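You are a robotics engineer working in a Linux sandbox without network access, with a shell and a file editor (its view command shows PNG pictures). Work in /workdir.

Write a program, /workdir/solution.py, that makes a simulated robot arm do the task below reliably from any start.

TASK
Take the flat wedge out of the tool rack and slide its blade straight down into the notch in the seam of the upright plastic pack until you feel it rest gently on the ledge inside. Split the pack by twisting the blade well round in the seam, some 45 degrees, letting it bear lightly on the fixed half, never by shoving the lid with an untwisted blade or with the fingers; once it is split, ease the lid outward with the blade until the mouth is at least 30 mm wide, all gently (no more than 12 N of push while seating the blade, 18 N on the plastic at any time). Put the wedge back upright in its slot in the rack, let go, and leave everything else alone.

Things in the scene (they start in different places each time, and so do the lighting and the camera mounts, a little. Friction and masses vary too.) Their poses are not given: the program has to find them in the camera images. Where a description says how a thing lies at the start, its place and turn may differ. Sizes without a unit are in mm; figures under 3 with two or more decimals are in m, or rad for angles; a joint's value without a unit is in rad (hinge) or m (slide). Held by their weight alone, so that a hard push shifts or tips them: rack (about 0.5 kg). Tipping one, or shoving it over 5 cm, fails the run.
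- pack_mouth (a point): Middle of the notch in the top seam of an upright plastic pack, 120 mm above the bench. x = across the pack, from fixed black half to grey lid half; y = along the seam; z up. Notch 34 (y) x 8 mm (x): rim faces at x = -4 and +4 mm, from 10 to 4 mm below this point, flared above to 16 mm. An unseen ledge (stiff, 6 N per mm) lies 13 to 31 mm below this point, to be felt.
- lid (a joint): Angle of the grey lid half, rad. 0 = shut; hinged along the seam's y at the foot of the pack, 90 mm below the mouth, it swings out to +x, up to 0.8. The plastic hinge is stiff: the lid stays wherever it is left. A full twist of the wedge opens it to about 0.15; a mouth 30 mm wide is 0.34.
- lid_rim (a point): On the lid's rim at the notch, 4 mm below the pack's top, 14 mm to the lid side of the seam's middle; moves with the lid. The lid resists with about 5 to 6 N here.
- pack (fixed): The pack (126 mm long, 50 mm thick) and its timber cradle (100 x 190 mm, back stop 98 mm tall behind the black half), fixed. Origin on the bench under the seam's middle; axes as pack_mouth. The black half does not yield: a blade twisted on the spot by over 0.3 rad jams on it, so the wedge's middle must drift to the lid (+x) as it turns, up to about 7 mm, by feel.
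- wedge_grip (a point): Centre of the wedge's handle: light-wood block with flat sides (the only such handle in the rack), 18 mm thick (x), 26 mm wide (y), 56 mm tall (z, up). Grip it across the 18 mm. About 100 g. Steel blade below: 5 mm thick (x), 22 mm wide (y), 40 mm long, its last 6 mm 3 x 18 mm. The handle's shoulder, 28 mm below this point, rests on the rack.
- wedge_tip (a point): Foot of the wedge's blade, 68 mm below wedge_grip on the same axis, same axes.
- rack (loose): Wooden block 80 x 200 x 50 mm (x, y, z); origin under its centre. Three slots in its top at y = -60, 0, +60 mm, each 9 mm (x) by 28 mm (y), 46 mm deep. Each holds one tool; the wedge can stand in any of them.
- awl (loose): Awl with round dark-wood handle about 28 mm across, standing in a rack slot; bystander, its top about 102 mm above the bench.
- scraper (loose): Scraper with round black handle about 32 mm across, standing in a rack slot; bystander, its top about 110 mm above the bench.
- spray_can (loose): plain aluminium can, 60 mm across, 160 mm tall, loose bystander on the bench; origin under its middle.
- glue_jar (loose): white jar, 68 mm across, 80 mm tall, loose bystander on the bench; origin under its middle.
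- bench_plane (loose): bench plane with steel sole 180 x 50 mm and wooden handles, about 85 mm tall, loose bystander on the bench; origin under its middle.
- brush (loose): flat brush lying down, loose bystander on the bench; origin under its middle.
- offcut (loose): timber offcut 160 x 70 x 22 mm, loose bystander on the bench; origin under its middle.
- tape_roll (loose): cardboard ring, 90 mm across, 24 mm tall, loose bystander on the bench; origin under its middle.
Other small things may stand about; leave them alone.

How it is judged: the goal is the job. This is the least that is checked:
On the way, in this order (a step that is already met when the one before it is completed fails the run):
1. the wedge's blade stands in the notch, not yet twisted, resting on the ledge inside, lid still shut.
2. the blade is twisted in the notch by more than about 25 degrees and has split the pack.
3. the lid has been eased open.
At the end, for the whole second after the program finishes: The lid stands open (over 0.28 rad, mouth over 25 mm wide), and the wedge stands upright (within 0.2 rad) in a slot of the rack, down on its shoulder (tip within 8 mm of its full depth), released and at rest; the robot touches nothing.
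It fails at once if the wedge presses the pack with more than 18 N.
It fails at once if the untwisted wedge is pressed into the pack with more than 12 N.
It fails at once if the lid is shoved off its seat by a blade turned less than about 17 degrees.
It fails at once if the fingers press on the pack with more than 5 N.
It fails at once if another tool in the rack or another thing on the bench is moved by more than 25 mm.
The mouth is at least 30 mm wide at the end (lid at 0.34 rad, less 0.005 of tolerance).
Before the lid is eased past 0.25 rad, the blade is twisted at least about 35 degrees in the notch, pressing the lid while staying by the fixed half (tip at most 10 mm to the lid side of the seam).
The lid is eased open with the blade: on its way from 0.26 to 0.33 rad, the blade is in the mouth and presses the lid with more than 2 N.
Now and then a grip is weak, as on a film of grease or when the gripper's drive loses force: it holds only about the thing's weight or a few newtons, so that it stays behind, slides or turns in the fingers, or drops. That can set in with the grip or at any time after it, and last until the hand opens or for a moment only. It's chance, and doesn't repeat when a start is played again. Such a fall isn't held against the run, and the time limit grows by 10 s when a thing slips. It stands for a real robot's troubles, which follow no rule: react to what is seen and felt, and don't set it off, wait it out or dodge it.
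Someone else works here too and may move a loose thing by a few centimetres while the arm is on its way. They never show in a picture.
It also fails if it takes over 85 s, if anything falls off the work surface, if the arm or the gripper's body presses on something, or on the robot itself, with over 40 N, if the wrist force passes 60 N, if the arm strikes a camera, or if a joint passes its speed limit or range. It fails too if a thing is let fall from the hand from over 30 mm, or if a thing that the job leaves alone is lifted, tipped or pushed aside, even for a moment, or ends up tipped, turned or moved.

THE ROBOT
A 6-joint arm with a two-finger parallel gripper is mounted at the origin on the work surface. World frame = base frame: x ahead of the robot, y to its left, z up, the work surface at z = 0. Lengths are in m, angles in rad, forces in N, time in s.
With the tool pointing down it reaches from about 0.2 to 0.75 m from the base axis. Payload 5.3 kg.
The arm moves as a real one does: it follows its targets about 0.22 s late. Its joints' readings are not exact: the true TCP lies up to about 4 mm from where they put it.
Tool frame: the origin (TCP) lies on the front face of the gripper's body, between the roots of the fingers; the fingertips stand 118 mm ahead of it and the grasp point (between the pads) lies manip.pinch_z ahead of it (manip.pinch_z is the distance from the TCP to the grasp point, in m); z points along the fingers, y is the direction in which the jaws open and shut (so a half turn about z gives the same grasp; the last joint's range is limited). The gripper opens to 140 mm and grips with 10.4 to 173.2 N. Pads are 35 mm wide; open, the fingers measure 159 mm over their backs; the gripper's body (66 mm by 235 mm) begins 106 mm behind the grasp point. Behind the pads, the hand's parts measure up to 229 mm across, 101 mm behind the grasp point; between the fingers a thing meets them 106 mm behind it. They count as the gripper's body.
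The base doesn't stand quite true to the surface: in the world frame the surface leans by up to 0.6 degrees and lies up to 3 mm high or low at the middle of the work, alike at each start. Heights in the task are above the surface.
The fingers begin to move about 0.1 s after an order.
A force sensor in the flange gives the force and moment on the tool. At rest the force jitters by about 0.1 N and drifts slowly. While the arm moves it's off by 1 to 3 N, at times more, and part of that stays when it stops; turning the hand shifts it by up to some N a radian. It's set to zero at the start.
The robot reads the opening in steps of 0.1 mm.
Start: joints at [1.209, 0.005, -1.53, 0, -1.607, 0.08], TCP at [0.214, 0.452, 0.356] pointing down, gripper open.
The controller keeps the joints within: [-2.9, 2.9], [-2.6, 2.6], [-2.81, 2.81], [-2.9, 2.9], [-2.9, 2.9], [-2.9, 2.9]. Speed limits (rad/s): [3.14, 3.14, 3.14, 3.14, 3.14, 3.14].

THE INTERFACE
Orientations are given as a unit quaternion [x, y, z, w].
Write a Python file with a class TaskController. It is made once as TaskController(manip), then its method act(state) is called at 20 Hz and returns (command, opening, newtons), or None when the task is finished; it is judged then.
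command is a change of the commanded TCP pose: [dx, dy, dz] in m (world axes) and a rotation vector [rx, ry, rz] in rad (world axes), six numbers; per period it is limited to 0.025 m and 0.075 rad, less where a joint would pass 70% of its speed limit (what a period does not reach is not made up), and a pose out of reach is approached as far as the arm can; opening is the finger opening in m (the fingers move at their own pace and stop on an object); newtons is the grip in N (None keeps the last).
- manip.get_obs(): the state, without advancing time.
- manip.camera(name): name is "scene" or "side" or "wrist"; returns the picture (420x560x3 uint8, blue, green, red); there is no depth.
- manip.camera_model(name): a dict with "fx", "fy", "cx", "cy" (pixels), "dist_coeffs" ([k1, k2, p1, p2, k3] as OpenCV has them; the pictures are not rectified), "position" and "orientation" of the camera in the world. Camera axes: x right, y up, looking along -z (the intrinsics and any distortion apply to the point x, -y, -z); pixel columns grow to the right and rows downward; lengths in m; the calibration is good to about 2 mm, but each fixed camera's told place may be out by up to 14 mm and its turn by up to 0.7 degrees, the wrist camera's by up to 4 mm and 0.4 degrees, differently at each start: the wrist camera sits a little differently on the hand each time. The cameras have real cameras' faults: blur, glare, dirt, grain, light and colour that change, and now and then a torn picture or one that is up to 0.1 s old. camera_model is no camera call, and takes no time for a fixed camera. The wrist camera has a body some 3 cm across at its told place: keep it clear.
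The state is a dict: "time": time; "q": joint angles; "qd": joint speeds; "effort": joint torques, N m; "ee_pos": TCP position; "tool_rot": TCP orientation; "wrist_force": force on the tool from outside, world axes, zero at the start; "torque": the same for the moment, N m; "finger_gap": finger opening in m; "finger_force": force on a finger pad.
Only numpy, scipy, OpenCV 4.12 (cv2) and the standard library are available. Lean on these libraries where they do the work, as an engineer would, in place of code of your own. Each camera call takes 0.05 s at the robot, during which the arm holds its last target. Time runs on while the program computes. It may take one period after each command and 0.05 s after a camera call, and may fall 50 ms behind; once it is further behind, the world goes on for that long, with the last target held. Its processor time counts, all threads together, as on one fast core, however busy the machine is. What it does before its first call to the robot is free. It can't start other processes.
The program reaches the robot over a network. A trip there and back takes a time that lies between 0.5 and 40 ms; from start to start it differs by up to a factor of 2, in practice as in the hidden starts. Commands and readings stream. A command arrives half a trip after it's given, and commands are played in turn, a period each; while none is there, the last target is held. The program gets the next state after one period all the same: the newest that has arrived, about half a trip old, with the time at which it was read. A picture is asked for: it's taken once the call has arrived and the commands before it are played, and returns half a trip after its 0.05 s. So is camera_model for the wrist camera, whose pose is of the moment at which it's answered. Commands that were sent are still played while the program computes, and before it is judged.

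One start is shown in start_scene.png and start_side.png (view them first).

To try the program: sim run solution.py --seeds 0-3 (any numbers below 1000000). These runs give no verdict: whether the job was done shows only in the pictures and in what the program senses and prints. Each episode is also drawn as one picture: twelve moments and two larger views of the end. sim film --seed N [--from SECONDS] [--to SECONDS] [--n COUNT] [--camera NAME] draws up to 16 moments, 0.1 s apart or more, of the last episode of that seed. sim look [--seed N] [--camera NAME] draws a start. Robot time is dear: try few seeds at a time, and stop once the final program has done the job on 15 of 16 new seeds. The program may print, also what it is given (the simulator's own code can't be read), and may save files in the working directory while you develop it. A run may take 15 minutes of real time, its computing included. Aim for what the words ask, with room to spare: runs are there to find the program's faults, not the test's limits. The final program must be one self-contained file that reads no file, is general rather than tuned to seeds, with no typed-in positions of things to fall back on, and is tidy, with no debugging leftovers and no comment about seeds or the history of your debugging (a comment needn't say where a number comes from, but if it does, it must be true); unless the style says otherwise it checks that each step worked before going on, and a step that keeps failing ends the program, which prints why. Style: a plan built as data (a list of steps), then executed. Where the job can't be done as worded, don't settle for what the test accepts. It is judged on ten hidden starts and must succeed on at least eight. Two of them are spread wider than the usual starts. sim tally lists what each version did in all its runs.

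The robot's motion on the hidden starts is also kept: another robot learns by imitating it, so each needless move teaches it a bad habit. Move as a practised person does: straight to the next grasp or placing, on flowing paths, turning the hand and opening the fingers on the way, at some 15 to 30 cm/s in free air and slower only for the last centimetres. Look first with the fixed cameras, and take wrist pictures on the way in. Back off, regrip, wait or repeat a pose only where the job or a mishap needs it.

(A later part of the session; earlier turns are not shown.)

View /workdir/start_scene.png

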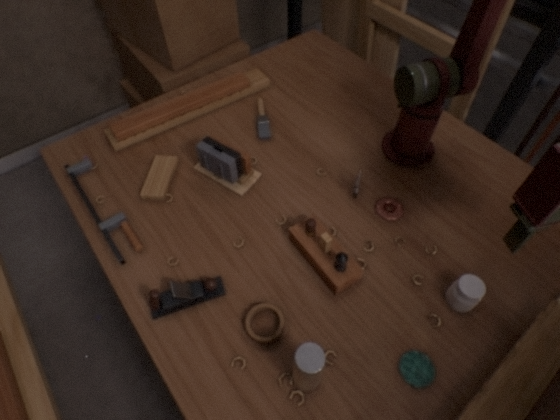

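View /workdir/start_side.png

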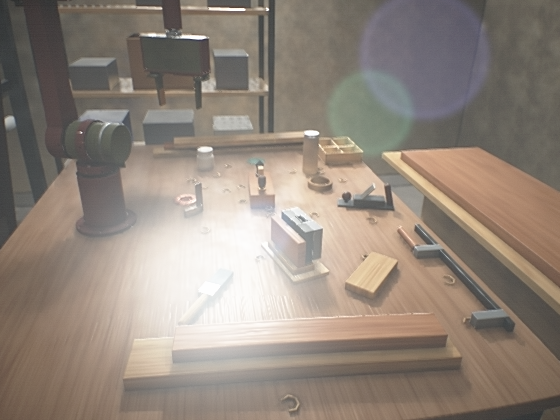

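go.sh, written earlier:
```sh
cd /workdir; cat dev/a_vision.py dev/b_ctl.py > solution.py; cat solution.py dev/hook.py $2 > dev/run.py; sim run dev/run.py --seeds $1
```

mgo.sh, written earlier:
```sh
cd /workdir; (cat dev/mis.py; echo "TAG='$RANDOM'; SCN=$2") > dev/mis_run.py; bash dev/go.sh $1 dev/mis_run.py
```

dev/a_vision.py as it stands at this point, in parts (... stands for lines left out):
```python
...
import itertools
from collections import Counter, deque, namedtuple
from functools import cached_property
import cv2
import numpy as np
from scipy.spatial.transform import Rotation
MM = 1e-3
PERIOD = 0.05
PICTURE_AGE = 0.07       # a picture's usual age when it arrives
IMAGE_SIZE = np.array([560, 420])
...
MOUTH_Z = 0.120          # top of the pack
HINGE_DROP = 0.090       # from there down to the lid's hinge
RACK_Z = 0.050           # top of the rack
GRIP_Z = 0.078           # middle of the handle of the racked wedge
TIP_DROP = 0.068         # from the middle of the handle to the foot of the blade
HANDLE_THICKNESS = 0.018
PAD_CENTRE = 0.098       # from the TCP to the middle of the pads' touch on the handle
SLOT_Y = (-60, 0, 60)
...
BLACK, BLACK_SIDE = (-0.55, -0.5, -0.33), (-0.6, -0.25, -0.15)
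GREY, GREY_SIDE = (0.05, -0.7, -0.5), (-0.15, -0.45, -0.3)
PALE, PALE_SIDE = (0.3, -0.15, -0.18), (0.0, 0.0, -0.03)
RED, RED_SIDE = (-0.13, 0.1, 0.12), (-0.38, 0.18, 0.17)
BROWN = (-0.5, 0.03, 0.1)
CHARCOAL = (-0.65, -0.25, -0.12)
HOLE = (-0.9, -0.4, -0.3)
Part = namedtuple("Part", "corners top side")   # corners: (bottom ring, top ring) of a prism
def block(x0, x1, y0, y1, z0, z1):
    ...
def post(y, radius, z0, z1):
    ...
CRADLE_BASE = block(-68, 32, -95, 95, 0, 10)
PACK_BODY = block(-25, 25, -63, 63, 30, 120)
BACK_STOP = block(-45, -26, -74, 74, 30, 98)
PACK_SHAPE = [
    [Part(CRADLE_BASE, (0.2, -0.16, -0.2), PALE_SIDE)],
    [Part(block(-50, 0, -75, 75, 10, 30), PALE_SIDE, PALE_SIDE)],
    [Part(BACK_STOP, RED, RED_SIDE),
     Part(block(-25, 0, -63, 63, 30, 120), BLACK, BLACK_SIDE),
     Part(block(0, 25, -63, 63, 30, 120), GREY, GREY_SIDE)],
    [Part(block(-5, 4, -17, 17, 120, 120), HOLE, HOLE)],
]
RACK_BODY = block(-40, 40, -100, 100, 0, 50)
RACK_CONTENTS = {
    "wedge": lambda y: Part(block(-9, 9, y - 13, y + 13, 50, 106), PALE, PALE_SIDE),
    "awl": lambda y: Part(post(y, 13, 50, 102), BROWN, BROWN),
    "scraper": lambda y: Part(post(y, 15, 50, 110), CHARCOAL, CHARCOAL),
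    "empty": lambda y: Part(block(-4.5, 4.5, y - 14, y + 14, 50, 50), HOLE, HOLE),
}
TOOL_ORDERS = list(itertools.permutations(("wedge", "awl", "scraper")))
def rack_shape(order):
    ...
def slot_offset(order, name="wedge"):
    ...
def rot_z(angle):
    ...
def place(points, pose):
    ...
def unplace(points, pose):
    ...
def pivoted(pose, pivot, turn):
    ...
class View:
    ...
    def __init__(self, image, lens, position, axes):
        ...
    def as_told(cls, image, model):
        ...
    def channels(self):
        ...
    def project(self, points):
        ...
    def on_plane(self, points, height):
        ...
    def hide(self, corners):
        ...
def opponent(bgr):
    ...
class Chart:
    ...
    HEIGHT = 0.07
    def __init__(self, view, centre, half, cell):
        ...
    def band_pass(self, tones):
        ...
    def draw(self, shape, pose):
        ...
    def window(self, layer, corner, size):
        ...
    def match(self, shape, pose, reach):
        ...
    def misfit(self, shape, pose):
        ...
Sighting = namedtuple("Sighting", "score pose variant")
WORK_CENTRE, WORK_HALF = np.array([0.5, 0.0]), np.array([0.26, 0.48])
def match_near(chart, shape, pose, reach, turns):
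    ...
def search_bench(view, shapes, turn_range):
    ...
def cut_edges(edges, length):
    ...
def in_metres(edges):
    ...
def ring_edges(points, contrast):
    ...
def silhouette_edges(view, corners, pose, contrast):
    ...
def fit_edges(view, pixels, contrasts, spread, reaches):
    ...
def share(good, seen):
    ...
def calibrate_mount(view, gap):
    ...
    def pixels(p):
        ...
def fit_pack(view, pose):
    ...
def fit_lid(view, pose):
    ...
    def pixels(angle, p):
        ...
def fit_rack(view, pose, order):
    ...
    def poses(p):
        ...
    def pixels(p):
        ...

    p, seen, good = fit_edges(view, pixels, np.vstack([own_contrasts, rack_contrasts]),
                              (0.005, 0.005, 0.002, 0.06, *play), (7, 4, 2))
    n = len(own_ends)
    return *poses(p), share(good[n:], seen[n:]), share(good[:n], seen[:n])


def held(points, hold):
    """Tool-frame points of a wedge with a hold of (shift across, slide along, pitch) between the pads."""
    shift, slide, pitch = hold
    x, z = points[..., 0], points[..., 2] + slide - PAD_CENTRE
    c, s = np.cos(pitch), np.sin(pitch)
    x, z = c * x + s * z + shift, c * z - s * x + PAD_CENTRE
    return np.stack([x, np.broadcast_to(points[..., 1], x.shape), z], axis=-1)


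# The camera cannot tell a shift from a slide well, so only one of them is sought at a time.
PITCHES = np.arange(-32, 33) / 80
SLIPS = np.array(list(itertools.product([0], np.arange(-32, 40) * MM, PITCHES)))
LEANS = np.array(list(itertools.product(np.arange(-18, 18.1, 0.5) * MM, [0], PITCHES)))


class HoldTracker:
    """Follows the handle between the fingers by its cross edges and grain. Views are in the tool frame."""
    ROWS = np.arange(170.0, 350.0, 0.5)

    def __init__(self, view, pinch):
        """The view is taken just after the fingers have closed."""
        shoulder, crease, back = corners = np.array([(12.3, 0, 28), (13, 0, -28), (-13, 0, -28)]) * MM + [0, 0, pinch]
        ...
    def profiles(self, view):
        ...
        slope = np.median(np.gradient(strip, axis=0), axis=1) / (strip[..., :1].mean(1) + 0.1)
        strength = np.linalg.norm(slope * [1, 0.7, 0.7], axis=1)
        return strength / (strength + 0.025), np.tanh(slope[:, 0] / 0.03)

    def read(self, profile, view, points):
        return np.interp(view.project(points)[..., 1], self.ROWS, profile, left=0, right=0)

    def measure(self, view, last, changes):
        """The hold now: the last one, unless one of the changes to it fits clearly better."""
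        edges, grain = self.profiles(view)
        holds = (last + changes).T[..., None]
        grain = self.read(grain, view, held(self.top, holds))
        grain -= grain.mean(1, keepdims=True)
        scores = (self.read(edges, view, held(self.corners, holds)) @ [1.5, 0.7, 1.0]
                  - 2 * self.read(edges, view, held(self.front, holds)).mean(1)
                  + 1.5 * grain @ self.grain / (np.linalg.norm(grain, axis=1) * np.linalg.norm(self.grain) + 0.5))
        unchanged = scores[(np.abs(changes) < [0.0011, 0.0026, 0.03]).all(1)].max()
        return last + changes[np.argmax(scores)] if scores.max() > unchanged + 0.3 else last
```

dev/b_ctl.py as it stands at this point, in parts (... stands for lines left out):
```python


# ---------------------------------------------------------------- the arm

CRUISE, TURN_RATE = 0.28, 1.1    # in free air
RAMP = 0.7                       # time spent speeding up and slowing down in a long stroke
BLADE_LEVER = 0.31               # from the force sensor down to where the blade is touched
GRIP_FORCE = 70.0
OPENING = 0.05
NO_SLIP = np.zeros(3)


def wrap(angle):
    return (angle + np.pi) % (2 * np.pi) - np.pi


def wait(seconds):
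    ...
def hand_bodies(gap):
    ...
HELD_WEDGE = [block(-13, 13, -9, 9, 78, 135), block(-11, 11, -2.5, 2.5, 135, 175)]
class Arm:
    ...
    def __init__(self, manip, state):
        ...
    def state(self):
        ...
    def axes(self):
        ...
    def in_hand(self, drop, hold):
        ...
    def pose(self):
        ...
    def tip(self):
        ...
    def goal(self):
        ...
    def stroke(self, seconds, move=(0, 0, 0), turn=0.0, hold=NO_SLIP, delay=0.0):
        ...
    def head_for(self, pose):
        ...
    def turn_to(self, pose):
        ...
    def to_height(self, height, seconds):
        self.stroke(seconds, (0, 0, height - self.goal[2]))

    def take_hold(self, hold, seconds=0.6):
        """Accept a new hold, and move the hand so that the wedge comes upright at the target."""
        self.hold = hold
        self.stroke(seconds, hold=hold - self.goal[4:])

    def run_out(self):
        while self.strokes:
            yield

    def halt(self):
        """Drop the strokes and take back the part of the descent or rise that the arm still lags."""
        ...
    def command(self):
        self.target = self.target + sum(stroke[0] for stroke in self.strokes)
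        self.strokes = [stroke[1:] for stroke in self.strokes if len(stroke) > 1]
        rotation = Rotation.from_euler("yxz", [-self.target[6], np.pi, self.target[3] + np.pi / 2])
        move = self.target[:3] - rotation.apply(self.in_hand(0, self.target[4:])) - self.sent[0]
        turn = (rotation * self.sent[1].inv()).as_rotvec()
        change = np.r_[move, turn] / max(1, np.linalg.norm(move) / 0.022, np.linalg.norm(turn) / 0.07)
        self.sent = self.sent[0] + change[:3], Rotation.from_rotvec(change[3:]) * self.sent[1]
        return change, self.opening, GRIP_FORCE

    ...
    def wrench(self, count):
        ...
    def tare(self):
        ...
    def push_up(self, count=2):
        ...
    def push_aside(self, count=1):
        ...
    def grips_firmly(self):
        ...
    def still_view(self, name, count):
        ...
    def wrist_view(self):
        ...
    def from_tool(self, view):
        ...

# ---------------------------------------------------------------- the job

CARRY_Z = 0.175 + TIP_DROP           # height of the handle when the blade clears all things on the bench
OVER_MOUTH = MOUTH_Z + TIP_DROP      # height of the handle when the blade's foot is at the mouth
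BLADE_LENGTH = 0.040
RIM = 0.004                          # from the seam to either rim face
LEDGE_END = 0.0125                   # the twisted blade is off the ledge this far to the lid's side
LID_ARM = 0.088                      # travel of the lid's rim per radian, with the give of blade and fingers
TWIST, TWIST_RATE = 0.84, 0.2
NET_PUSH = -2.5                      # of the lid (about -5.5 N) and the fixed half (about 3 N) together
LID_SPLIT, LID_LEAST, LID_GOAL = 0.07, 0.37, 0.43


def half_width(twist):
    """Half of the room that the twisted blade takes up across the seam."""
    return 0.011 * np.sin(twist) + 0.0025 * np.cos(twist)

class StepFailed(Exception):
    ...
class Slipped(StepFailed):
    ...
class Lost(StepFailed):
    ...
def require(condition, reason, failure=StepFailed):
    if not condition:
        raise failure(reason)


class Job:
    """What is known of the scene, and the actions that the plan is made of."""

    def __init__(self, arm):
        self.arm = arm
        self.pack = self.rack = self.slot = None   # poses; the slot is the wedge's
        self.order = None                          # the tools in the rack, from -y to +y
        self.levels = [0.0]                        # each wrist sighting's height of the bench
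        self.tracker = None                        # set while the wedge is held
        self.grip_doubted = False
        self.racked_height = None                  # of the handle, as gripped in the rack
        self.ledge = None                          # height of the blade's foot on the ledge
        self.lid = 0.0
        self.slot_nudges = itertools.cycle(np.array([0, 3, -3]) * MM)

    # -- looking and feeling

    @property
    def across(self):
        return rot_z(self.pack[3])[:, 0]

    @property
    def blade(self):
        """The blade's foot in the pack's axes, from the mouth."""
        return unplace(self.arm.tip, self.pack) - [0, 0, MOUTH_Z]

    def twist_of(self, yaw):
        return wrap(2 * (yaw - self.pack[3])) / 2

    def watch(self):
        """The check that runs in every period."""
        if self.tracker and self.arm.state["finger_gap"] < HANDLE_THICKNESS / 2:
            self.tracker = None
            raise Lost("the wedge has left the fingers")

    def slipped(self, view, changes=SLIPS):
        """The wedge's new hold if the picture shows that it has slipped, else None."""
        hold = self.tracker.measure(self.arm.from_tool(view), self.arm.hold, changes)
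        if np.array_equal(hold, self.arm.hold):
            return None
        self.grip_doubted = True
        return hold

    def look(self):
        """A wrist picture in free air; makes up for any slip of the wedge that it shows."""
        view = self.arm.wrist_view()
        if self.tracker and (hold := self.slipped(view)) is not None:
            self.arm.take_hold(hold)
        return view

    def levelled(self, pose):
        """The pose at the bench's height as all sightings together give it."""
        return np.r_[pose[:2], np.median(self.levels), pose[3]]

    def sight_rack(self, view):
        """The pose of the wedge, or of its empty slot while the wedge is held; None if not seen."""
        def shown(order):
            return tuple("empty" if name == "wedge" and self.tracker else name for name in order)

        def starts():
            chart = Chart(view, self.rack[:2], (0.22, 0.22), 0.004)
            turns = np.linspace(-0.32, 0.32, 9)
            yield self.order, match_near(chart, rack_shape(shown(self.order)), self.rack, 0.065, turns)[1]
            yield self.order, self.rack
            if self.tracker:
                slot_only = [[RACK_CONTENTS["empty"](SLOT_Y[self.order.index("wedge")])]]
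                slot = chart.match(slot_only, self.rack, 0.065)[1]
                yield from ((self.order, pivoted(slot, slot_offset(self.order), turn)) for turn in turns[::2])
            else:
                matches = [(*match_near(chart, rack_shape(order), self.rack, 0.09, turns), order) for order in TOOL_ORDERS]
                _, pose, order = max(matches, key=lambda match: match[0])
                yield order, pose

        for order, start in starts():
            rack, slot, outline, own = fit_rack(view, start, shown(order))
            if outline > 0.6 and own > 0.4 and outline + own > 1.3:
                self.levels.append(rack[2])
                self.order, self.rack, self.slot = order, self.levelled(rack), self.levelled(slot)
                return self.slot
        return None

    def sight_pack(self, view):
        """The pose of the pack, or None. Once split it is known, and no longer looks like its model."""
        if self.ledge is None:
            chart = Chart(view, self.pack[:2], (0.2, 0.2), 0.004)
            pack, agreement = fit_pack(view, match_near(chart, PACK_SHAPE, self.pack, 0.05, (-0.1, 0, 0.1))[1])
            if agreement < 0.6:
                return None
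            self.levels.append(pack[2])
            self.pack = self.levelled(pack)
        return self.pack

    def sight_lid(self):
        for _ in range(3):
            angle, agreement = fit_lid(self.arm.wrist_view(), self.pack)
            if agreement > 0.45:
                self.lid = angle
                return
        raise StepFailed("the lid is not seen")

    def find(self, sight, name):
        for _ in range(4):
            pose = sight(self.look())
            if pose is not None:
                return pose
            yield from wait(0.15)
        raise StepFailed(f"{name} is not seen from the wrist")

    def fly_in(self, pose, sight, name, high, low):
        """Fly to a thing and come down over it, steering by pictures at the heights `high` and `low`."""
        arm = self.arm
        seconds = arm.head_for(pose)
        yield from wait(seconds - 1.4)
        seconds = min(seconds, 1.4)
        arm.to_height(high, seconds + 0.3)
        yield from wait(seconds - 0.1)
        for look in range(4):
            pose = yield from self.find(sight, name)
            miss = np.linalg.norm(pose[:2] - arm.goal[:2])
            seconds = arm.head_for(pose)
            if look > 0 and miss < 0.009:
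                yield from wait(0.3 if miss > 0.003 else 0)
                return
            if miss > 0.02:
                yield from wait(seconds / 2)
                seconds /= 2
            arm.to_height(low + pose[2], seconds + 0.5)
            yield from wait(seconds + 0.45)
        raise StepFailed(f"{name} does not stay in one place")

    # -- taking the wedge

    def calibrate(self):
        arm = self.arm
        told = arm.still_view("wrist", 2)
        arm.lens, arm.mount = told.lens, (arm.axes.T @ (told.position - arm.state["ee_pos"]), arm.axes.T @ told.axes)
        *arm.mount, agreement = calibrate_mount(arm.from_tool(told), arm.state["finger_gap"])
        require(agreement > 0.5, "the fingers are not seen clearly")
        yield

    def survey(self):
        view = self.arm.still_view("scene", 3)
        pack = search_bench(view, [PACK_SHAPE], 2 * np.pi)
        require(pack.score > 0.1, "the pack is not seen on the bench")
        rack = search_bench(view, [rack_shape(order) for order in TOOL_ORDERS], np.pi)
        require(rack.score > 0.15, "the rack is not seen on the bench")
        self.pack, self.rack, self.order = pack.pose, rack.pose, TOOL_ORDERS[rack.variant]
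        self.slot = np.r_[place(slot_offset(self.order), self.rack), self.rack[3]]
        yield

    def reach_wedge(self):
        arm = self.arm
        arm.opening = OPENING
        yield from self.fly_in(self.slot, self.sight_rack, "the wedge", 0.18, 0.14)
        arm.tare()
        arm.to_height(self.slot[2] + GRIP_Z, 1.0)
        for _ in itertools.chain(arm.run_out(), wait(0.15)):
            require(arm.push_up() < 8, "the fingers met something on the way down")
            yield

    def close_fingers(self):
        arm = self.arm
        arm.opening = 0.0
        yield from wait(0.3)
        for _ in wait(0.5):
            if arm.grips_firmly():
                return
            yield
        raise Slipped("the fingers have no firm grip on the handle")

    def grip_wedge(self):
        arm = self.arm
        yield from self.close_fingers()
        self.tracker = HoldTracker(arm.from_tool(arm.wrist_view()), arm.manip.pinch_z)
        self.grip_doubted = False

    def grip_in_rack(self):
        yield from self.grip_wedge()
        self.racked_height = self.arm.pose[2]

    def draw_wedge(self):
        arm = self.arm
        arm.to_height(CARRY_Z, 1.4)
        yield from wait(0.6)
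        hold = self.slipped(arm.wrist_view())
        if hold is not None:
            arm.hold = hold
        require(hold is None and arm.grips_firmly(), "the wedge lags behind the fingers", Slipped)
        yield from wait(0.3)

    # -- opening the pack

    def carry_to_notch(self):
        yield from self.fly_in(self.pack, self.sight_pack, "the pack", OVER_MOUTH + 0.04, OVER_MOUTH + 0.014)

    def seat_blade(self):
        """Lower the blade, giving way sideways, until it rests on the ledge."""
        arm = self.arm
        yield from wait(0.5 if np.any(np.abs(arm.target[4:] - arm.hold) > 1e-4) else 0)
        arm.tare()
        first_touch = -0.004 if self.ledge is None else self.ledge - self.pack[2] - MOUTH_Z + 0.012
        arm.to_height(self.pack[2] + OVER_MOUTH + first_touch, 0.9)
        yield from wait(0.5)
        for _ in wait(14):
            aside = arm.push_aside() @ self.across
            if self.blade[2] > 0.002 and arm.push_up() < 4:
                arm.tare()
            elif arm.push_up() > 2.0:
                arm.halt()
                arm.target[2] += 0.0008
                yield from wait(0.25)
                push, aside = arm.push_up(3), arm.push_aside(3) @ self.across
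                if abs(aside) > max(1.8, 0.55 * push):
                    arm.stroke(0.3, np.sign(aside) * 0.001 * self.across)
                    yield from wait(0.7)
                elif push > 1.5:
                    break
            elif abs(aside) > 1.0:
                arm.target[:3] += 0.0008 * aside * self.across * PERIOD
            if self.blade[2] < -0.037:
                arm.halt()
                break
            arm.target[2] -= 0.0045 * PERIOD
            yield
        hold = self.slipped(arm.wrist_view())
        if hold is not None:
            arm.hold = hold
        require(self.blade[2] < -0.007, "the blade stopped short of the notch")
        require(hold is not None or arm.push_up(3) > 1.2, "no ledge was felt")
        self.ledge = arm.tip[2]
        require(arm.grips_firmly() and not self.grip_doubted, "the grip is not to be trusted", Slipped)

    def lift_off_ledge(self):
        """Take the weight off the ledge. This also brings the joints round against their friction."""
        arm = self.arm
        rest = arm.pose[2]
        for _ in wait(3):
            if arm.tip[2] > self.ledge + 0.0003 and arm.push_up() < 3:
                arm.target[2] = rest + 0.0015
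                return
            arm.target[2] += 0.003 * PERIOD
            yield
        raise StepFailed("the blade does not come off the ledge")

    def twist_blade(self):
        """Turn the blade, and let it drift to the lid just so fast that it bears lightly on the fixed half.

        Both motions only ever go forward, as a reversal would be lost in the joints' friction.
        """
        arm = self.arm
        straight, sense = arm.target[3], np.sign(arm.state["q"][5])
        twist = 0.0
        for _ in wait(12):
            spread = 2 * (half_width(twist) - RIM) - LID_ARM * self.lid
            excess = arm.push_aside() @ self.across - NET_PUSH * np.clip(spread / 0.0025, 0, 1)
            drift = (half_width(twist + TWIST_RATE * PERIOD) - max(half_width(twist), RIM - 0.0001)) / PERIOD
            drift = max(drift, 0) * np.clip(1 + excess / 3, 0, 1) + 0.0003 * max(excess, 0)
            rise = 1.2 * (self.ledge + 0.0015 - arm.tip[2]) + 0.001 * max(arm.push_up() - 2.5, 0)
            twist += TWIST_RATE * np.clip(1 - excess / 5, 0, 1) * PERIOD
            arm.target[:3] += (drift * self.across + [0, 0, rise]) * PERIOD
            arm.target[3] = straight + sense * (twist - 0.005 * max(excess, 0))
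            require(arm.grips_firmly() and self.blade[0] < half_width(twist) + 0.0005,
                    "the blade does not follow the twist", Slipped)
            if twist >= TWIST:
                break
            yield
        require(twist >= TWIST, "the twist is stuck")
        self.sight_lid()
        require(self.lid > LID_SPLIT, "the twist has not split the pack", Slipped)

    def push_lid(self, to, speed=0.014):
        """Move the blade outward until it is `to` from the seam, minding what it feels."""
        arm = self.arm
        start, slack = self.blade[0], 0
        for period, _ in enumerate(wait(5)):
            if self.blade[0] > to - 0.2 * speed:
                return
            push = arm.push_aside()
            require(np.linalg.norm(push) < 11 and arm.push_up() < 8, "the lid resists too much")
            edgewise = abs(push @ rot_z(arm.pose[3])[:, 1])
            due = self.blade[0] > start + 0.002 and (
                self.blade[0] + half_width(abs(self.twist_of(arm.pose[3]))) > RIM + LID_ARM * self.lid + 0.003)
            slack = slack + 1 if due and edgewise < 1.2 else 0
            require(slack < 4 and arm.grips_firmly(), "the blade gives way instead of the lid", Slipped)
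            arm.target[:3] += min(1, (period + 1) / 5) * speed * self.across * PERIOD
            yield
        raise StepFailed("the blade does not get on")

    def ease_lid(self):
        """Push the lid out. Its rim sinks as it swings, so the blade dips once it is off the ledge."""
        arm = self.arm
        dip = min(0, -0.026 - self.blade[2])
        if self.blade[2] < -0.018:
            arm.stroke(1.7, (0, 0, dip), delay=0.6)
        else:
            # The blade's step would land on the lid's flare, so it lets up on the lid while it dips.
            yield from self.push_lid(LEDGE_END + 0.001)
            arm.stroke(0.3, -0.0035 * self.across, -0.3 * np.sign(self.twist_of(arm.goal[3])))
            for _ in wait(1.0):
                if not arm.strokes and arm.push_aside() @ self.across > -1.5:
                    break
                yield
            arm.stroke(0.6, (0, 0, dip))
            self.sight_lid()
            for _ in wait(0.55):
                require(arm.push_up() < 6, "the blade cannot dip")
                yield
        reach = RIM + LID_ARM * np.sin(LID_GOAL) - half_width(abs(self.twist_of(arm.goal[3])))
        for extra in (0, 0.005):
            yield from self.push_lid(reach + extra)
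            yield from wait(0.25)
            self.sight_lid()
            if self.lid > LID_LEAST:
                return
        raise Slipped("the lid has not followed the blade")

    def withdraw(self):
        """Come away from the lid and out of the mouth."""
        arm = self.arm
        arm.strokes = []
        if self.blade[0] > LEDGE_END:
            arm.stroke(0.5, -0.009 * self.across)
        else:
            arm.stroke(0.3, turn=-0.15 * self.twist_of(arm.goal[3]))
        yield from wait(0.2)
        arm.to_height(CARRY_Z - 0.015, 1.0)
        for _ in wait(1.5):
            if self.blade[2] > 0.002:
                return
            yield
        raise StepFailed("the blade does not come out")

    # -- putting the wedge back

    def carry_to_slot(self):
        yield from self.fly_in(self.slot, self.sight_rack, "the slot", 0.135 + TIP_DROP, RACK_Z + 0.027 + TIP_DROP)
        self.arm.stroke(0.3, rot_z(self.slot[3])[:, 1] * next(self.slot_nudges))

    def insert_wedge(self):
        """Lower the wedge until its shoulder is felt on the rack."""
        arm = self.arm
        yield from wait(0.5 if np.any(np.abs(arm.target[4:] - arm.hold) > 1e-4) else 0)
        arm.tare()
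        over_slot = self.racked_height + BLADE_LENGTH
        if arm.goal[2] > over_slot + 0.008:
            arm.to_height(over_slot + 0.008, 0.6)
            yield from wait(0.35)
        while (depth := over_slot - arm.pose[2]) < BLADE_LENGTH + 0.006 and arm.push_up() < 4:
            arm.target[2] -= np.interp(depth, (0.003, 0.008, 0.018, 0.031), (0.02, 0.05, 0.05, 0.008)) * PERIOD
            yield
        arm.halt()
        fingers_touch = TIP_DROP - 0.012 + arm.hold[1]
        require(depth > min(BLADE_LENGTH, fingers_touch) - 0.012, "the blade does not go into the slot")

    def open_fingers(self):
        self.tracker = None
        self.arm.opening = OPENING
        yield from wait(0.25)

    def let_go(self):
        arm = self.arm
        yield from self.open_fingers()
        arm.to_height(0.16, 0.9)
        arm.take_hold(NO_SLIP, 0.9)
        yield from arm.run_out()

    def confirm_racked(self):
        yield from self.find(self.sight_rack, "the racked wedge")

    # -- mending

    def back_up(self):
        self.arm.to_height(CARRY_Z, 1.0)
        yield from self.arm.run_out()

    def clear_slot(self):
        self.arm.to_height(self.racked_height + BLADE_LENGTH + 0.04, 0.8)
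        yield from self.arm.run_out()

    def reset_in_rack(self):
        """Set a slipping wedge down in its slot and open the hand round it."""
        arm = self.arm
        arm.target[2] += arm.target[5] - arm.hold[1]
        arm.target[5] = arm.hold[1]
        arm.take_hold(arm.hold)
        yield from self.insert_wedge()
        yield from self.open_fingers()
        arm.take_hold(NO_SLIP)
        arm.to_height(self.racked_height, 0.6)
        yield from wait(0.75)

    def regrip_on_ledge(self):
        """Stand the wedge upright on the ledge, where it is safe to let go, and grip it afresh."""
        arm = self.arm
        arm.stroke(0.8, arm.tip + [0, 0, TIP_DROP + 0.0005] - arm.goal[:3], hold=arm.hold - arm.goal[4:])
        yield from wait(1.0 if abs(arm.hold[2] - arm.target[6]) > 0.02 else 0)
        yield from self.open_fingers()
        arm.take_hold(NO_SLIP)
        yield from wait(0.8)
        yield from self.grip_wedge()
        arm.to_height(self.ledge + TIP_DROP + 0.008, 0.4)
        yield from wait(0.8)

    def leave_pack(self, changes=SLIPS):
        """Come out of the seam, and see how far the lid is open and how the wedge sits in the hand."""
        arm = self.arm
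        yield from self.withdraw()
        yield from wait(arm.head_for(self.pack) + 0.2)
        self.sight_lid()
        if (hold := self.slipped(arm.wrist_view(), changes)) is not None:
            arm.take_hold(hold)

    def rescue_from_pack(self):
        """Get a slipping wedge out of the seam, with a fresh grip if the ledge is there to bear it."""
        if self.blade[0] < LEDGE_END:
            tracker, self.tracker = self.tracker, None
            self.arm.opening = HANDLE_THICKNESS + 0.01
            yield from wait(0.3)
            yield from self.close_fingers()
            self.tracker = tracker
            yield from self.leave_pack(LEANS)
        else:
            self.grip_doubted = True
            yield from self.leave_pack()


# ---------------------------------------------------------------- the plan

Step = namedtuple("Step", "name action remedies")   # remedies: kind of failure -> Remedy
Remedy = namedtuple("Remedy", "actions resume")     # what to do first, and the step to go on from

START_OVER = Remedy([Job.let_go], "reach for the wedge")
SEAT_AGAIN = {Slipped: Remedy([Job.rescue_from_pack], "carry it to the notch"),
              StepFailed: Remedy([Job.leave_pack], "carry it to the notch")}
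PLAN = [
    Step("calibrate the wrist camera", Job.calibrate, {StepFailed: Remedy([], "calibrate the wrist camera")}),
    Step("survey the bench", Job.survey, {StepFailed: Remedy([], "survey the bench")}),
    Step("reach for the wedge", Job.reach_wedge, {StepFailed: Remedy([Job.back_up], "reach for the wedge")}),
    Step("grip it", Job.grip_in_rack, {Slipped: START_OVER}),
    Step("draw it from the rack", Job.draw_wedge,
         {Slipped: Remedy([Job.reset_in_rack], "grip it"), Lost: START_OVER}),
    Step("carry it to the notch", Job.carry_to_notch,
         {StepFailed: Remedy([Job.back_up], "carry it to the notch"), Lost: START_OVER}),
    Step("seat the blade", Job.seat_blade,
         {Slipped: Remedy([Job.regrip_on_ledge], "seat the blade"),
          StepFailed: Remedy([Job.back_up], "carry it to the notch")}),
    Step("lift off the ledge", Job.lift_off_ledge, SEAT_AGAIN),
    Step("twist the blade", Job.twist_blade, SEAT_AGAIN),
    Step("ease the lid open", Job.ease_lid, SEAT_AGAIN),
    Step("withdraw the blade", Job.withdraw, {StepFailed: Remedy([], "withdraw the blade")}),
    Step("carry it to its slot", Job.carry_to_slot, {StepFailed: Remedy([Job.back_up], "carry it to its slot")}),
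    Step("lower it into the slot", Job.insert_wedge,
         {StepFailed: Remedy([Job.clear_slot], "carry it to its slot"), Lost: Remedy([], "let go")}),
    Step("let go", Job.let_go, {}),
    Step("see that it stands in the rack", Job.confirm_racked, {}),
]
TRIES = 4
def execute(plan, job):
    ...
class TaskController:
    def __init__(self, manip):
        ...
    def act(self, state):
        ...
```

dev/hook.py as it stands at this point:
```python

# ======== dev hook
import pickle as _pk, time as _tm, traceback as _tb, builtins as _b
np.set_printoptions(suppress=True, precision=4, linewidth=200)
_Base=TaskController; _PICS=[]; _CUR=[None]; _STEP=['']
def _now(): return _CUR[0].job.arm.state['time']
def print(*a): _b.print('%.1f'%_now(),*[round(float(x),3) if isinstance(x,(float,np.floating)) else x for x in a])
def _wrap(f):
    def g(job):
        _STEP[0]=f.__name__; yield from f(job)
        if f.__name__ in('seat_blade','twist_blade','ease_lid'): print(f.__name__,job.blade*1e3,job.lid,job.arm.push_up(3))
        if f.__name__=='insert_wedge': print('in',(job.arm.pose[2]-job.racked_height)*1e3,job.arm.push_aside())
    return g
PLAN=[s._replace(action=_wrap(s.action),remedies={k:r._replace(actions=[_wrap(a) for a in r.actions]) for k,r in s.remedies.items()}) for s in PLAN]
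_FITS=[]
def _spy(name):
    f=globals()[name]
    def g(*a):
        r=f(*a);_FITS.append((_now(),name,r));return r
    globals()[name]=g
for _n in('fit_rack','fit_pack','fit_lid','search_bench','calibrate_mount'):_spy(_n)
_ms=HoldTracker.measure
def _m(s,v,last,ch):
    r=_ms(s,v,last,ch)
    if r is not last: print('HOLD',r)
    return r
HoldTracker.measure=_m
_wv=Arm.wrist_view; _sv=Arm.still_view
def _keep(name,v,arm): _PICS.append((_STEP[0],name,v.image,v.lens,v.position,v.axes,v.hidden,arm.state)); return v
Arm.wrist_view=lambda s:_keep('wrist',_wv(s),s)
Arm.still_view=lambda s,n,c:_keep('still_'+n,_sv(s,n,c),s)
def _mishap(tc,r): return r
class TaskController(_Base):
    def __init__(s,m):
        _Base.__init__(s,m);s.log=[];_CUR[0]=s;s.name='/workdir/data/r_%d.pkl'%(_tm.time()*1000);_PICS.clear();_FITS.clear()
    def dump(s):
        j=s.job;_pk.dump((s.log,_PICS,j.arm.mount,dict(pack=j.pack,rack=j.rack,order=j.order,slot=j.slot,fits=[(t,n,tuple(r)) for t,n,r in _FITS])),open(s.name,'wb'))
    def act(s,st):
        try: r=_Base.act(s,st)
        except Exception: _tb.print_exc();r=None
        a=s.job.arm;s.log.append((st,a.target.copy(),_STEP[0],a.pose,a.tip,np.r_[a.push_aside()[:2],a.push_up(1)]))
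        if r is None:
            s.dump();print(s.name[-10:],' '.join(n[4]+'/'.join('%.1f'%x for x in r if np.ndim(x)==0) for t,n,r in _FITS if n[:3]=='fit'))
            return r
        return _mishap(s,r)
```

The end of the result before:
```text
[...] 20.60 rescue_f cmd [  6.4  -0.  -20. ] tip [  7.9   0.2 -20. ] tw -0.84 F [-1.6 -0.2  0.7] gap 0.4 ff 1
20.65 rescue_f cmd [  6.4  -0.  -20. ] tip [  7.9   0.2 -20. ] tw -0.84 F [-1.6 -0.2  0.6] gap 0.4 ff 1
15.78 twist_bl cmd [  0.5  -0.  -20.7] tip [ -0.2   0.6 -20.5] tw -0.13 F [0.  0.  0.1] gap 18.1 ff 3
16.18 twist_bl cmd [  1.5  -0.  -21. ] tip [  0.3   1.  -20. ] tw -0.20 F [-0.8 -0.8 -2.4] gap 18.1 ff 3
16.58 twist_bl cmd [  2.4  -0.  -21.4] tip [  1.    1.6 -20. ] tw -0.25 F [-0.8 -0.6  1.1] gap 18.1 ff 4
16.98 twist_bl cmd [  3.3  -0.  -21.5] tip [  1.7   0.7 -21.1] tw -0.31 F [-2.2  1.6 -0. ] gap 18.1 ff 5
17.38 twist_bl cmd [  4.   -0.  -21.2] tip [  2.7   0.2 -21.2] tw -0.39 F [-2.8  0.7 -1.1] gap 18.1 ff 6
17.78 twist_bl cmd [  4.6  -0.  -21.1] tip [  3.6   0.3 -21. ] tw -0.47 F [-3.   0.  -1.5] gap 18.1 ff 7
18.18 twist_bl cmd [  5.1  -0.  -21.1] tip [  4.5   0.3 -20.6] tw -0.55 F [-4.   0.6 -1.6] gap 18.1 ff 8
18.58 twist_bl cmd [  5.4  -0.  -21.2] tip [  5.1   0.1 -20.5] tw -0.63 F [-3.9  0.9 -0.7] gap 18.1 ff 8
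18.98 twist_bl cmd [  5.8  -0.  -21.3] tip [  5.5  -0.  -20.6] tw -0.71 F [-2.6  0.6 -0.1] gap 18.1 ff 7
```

```bash
cd /workdir; python3 - <<'E'
s=open('dev/a_vision.py').read()
a=s.index("def held(");b=s.index("class HoldTracker")
s=s[:a]+'''def held(points, hold):
    """Tool-frame points of a wedge whose hold is (slide toward the blade, pitch between the pads)."""
    slide, pitch = hold
    x, z = points[..., 0], points[..., 2] + slide - PAD_CENTRE
    c, s = np.cos(pitch), np.sin(pitch)
    x, z = c * x + s * z, c * z - s * x + PAD_CENTRE
    return np.stack([x, np.broadcast_to(points[..., 1], x.shape), z], axis=-1)


'''+s[b:]
s=s.replace("    ROWS = np.arange(170.0, 350.0, 0.5)\n","    ROWS = np.arange(170.0, 350.0, 0.5)\n    HOLDS = np.array(list(itertools.product(np.arange(-32, 40) * MM, np.arange(-32, 33) / 80)))\n")
s=s.replace("def measure(self, view, last, changes):","def measure(self, view, last):").replace("unless one of the changes to it fits","unless another fits")
s=s.replace("holds = (last + changes).T[..., None]","holds = self.HOLDS.T[..., None]")
a=s.index("        unchanged = scores[")
s=s[:a]+'''        changes = np.abs(self.HOLDS - last)
        unchanged = scores[(changes < [0.0026, 0.03]).all(1)].max()
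        scores += 0.15 * (changes[:, 1] < 1e-6)   # a plain slide is the likelier slip
        return self.HOLDS[np.argmax(scores)] if scores.max() > unchanged + 0.35 else last
'''
open('dev/a_vision.py','w').write(s)

s=open('dev/b_ctl.py').read()
def rep(a,b):
    global s
    assert a in s,a
    s=s.replace(a,b)
def cut(a,b,new):
    global s
    i=s.index(a);j=s.index(b,i);s=s[:i]+new+s[j:]
rep("NO_SLIP = np.zeros(3)","NO_SLIP = np.zeros(2)")
rep("-self.target[6]","-self.target[5]")
rep('''    def run_out(self):''','''    def stand_upright(self):
        """Make up for the hold while the blade's foot stays where it is; returns the duration."""
        change = self.hold - self.goal[4:]
        seconds = 0.3 + 3 * abs(change[1])
        self.stroke(seconds, self.tip + [0, 0, TIP_DROP] - self.goal[:3], hold=change)
        return seconds

    def run_out(self):''')
cut("    def slipped(self","    def levelled",'''    def slipped(self, view):
        """Whether the picture shows that the wedge has slipped; if so the arm learns the new hold."""
        last = self.arm.hold
        self.arm.hold = self.tracker.measure(self.arm.from_tool(view), last)
        moved = not np.array_equal(self.arm.hold, last)
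        self.grip_doubted |= moved
        return moved

    def look(self):
        """A wrist picture in free air; makes up for any slip of the wedge that it shows."""
        view = self.arm.wrist_view()
        if self.tracker and self.slipped(view):
            self.arm.take_hold(self.arm.hold)
        return view

''')
rep('''            if look > 0 and miss < 0.009:
                yield from wait(0.3 if miss > 0.003 else 0)
                return''','''            if look > 0 and miss < 0.009:
                yield from wait(0.7 if np.abs(arm.target[4:] - arm.hold).max() > MM else 0.3 if miss > 0.003 else 0)
                return''')
rep('''        yield from wait(0.5 if np.any(np.abs(arm.target[4:] - arm.hold) > 1e-4) else 0)
''','')
cut("    def draw_wedge","    # -- opening the pack",'''    def draw_wedge(self):
        arm = self.arm
        arm.to_height(CARRY_Z, 1.4)
        for _ in wait(0.7):
            if arm.pose[2] > self.racked_height + 0.003:
                break
            yield
        require(not self.slipped(arm.wrist_view()) and arm.grips_firmly(), "the wedge lags behind the fingers", Slipped)
        while arm.target[2] < CARRY_Z - 0.03:
            yield

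''')
cut("    def seat_blade","    def lift_off_ledge",'''    def lower_to_mouth(self):
        arm = self.arm
        arm.tare()
        arm.to_height(self.pack[2] + OVER_MOUTH - 0.004, 0.9)
        for _ in wait(0.5):
            require(arm.push_up() < 5, "the blade met something above the notch")
            yield
        arm.tare()

    def seat_blade(self):
        """Lower the blade, giving way sideways, until it rests on the ledge."""
        arm = self.arm
        lowest = self.pack[2] + MOUTH_Z - 0.037 if self.ledge is None else self.ledge - 0.006
        for _ in wait(14):
            aside = arm.push_aside() @ self.across
            if arm.push_up() > 2.0:
                arm.halt()
                arm.target[2] += 0.0008
                yield from wait(0.25)
                push, aside = arm.push_up(3), arm.push_aside(3) @ self.across
                if abs(aside) > max(1.8, 0.55 * push):      # on the flare, not on the ledge
                    arm.stroke(0.3, np.sign(aside) * 0.001 * self.across)
                    yield from wait(0.7)
                elif push > 1.5:
                    break
            elif abs(aside) > 1.0:
                arm.target[:3] += 0.0008 * aside * self.across * PERIOD
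            if arm.tip[2] < lowest:
                arm.halt()
                yield from wait(0.2)
                break
            arm.target[2] -= 0.0045 * PERIOD
            yield
        slipped = self.slipped(arm.wrist_view())
        require(self.blade[2] < -0.008, "the blade stopped short of the ledge")
        require(slipped or arm.push_up(3) > 1.2, "no ledge was felt")
        self.ledge = arm.tip[2]
        require(arm.grips_firmly() and not self.grip_doubted, "the grip is not to be trusted", Slipped)

''')
rep('''        require(self.lid > LID_SPLIT, "the twist has not split the pack", Slipped)
''','''        require(self.lid > LID_SPLIT, "the twist has not split the pack", Slipped)
        self.face = self.blade[0] - half_width(abs(self.twist_of(arm.pose[3])))
''')
rep("        self.lid = 0.0\n","        self.face = -RIM                           # x of the fixed half's rim face, as felt\n        self.lid = 0.0\n")
rep('''    def twist_of(''','''    @property
    def from_face(self):
        """How far the blade's middle is from the fixed half's rim face."""
        return self.blade[0] - self.face

    def twist_of(''')
cut("    def push_lid","    def withdraw",'''    def push_lid(self, to):
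        """Move the blade outward until it is `to` from the fixed half, minding what it feels."""
        arm = self.arm
        start, slack = self.from_face, 0
        for period, _ in enumerate(wait(5)):
            if self.from_face > to - ARM_LAG * PUSH_SPEED:
                return
            push = arm.push_aside()
            require(np.linalg.norm(push) < 11 and arm.push_up() < 7, "the lid resists too much")
            at_lid = 2 * RIM + LID_ARM * self.lid - half_width(abs(self.twist_of(arm.pose[3])))
            edgewise = abs(push @ rot_z(arm.pose[3])[:, 1])
            slack = slack + 1 if self.from_face > max(start, at_lid) + 0.003 and edgewise < 1.0 else 0
            require(slack < 4 and arm.grips_firmly(), "the blade gives way instead of the lid", Slipped)
            arm.target[:3] += min(1, (period + 1) / 5) * PUSH_SPEED * self.across * PERIOD
            yield
        raise StepFailed("the blade does not get on")

    def dip_blade(self):
        """Start the blade down to where it will still reach the lid's rim, which sinks as it swings."""
        arm = self.arm
        dip = min(0, -0.026 - self.blade[2])
        if self.blade[2] < -0.018:
            arm.stroke(1.7, (0, 0, dip), delay=0.6)
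            return
        # This high up, the step in the blade would land on the lid's flare: let up on the lid first.
        yield from self.push_lid(OFF_LEDGE + 0.0005)
        back = self.face + OFF_LEDGE - unplace(arm.target[:3], self.pack)[0]
        arm.stroke(0.3, back * self.across, -0.33 * np.sign(self.twist_of(arm.goal[3])))
        for _ in wait(0.8):
            if not arm.strokes and arm.push_aside() @ self.across > -1.5:
                break
            yield
        arm.stroke(1.1, (0, 0, dip))
        self.sight_lid()
        for _ in wait(0.9):
            require(arm.push_up() < 5, "the blade cannot dip")
            yield

    def ease_lid(self):
        reach = 2 * RIM + LID_ARM * np.sin(LID_GOAL) - half_width(abs(self.twist_of(self.arm.goal[3])))
        for extra in (0, 0.005):
            yield from self.push_lid(reach + extra)
            yield from wait(0.25)
            self.sight_lid()
            if self.lid > LID_LEAST:
                return
        raise Slipped("the lid has not followed the blade")

''')
rep("LEDGE_END = 0.0125                   # the twisted blade is off the ledge this far to the lid's side","OFF_LEDGE = 0.018                    # this far from the fixed half, a half-twisted blade clears the ledge")
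rep("TWIST, TWIST_RATE = 0.84, 0.2\n","TWIST, TWIST_RATE = 0.84, 0.2\nPUSH_SPEED = 0.014\n")
rep("GRIP_FORCE = 70.0\n","ARM_LAG = 0.22\nGRIP_FORCE = 70.0\n")
rep('''        arm.strokes = []
        if self.blade[0] > LEDGE_END:
            arm.stroke(0.5, -0.009 * self.across)
        else:
            arm.stroke(0.3, turn=-0.15 * self.twist_of(arm.goal[3]))
''','''        arm.stroke(0.5, -0.009 * self.across)
''')
rep("arm.hold[1]\n        require(depth","arm.hold[0]\n        require(depth")
cut("    def reset_in_rack","# ---------------------------------------------------------------- the plan",'''    def reset_in_rack(self):
        """Open the hand round a slipping wedge, after setting it down if it has come up from its seat."""
        arm = self.arm
        if arm.pose[2] > self.racked_height + 0.008:
            yield from wait(arm.stand_upright() + ARM_LAG)
            yield from self.insert_wedge()
        yield from self.open_fingers()
        yield from wait(0.2)
        arm.take_hold(NO_SLIP)
        arm.to_height(self.racked_height, 0.6)
        yield from wait(0.75)

    def return_to_ledge(self):
        """Untwist the blade and bring it back over the ledge, giving way to what it meets."""
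        arm = self.arm
        if arm.tip[2] < self.ledge - 0.001:
            arm.to_height(self.ledge + TIP_DROP + 0.002, 0.6)
            yield from wait(0.6 + ARM_LAG)
        way = np.r_[self.pack[:2] - arm.target[:2], 0, -self.twist_of(arm.target[3])]
        left = 1.0
        for _ in wait(6):
            push = arm.push_aside()
            share_now = min(left, PERIOD / 1.5 * np.clip(2 - np.linalg.norm(push) / 4, 0, 1))
            arm.target[:4] += share_now * way
            arm.target[:3] += 0.001 * push * (np.linalg.norm(push) > 2) * PERIOD
            left -= share_now
            if left <= 0:
                break
            yield
        yield from wait(0.4)
        if self.slipped(arm.wrist_view()):
            yield from wait(arm.stand_upright())
            yield from wait(arm.head_for(self.pack) + ARM_LAG)
        self.sight_lid()

    def doubt_grip(self):
        self.grip_doubted = True
        yield

    def regrip_on_ledge(self):
        """Stand the wedge upright on the ledge, where it is safe to let go, and grip it afresh."""
        arm = self.arm
        yield from wait(arm.stand_upright())
        yield from self.open_fingers()
        arm.take_hold(NO_SLIP)
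        yield from wait(0.6 + ARM_LAG)
        yield from self.grip_wedge()


''')
cut("SEAT_AGAIN = {","PLAN = [",'''COME_IN_AGAIN = Remedy([Job.back_up], "carry it to the notch")
SEAT_AGAIN = {Slipped: Remedy([Job.return_to_ledge, Job.doubt_grip], "seat the blade"),
              StepFailed: Remedy([Job.return_to_ledge], "seat the blade")}
''')
cut('    Step("grip it"','    Step("lift off','''    Step("grip it", Job.grip_in_rack, {Slipped: START_OVER, StepFailed: START_OVER, Lost: START_OVER}),
    Step("draw it from the rack", Job.draw_wedge, {Slipped: Remedy([Job.reset_in_rack], "grip it"), Lost: START_OVER}),
    Step("carry it to the notch", Job.carry_to_notch, {StepFailed: COME_IN_AGAIN, Lost: START_OVER}),
    Step("lower it to the mouth", Job.lower_to_mouth, {StepFailed: COME_IN_AGAIN}),
    Step("seat the blade", Job.seat_blade,
         {Slipped: Remedy([Job.regrip_on_ledge], "seat the blade"), StepFailed: COME_IN_AGAIN}),
''')
rep('''    Step("ease the lid''','''    Step("dip the blade", Job.dip_blade, SEAT_AGAIN),
    Step("ease the lid''')
open('dev/b_ctl.py','w').write(s)
s=open('dev/hook.py').read()
s=s.replace("def _m(s,v,last,ch):\n    r=_ms(s,v,last,ch)","def _m(s,v,last):\n    r=_ms(s,v,last)").replace("'twist_blade','ease_lid'","'twist_blade','dip_blade','ease_lid'")
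open('dev/hook.py','w').write(s)
E
bash dev/mgo.sh 7-10 "[('draw_wedge',0,.0186,99,True),('seat_blade',1.0,.0183,99,True),('twist_blade',2.5,.01803,99,False),('ease_lid',0.3,.01802,99,True)]" | cut -c1-220
```

```text
seed 7: ran (31.81 s, 0.54 s of it while the program computed)
  peaks (forces smoothed over 0.04 s; joint_speed as a share of its limit): {'wrist_N': 6.84, 'joint_speed': 0.34}
  printed:
    0.0 SCENARIO ('ease_lid', 0.3, 0.01802, 99, True)
    12.1 seat_blade [  0.1414  -0.0667 -11.0123] 0.0 3.735
    17.0 twist_blade [ 5.4292  0.2436 -9.391 ] 0.104 -0.25
    19.4 dip_blade [ 13.696    0.7065 -20.9787] 0.2 -0.839
    21.2 ease_lid [ 33.1931  -0.2783 -29.0031] 0.374 -1.646
    24.1 HOLD [-0.02    0.2375]
    24.9 HOLD [0.039 0.05 ]
    28.9 in -6.191 [ 0.0861 -0.4996  0.    ]
    30.5 Done: the lid stands at 0.37 rad and the wedge is back in the rack.
    30.5 397538.pkl r0.9/1.0 r1.0/0.9 p0.9 p1.0 l0.1/0.9 l0.2/1.0 l0.4/0.8 r0.9/0.7 r0.3/0.4 r0.8/0.6 r0.4/0.1 r0.9/0.4 r0.3/0.0 r0.2/0.5 r0.9/0.5
seed 8: ran (34.31 s, 0.47 s of it while the program computed)
  peaks (forces smoothed over 0.04 s; joint_speed as a share of its limit): {'wrist_N': 10.93, 'joint_speed': 0.27}
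  printed:
    0.0 SCENARIO ('draw_wedge', 0, 0.0186, 99, True)
    7.2 HOLD [0.004 0.   ]
    7.2 At 'draw it from the rack': the wedge lags behind the fingers; going on from 'grip it'.
    17.7 seat_blade [  0.1141   0.5636 -20.0946] 0.0 3.92
    22.8 twist_blade [  6.0976  -0.0312 -18.6266] 0.128 0.812
    22.8 dip_blade [  6.0976  -0.0312 -18.6266] 0.128 0.812
    25.2 ease_lid [ 30.6276  -0.6812 -26.4385] 0.43 0.756
    31.7 in -0.094 [-1.5993  0.8631  0.    ]
    33.0 Done: the lid stands at 0.43 rad and the wedge is back in the rack.
    33.0 397299.pkl r0.9/0.5 r1.0/0.7 p1.0 p1.0 l0.1/0.9 l0.4/0.9 r1.0/0.9 r1.0/0.8 r1.0/0.7
seed 9: ran (39.11 s, 0.44 s of it while the program computed)
  peaks (forces smoothed over 0.04 s; joint_speed as a share of its limit): {'wrist_N': 13.79, 'joint_speed': 0.34}
  printed:
    0.0 SCENARIO ('seat_blade', 1.0, 0.0183, 99, True)
    17.7 HOLD [-0.023  0.   ]
    17.7 At 'seat the blade': the grip is not to be trusted; going on from 'seat the blade'.
    20.7 seat_blade [  0.6448   0.6667 -15.7444] 0.0 6.928
    26.4 twist_blade [  6.7152   0.5545 -14.1494] 0.124 0.104
    28.7 dip_blade [ 15.089    1.0547 -23.1811] 0.219 -0.859
    30.5 ease_lid [ 33.8553   0.0285 -26.526 ] 0.427 -2.501
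    36.5 in 1.078 [-2.6719 -0.344   0.    ]
    37.8 Done: the lid stands at 0.43 rad and the wedge is back in the rack.
    37.8 397356.pkl r0.9/1.0 r1.0/0.9 p0.9 p0.9 l0.1/1.0 l0.2/0.8 l0.4/1.0 r1.0/0.9 r0.9/1.0 r0.9/0.9
seed 10: ran (40.17 s, 0.42 s of it while the program computed)
  peaks (forces smoothed over 0.04 s; joint_speed as a share of its limit): {'wrist_N': 12.62, 'joint_speed': 0.39}
  printed:
    0.0 SCENARIO ('twist_blade', 2.5, 0.01803, 99, False)
    14.1 seat_blade [  0.2378   0.1514 -15.1328] 0.0 3.866
    17.1 At 'twist the blade': the blade does not follow the twist; going on from 'seat the blade'.
    20.1 At 'seat the blade': the grip is not to be trusted; going on from 'seat the blade'.
    22.4 seat_blade [  0.0053   1.2179 -13.1498] 0.054 2.035
    27.6 twist_blade [  7.2006   1.0406 -11.5834] 0.116 -0.192
    29.8 dip_blade [ 15.928   -0.0022 -21.6702] 0.2 -0.235
    31.6 ease_lid [ 34.8304   3.1343 -29.099 ] 0.437 -2.585
    37.6 in 1.487 [-2.0444  0.8799  0.    ]
    38.9 Done: the lid stands at 0.44 rad and the wedge is back in the rack.
    38.9 397404.pkl r1.0/0.9 r1.0/0.9 p1.0 p0.9 l0.1/1.0 l0.1/0.9 l0.2/0.7 l0.4/0.8 r1.0/0.5 r1.0/0.8 r1.0/0.9
seed 7 drawn, picture: /workdir/pics/film_54_7.png
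seed 8 drawn, picture: /workdir/pics/film_54_8.png
seed 9 drawn, picture: /workdir/pics/film_54_9.png
seed 10 drawn, picture: /workdir/pics/film_54_10.png
4 run
```

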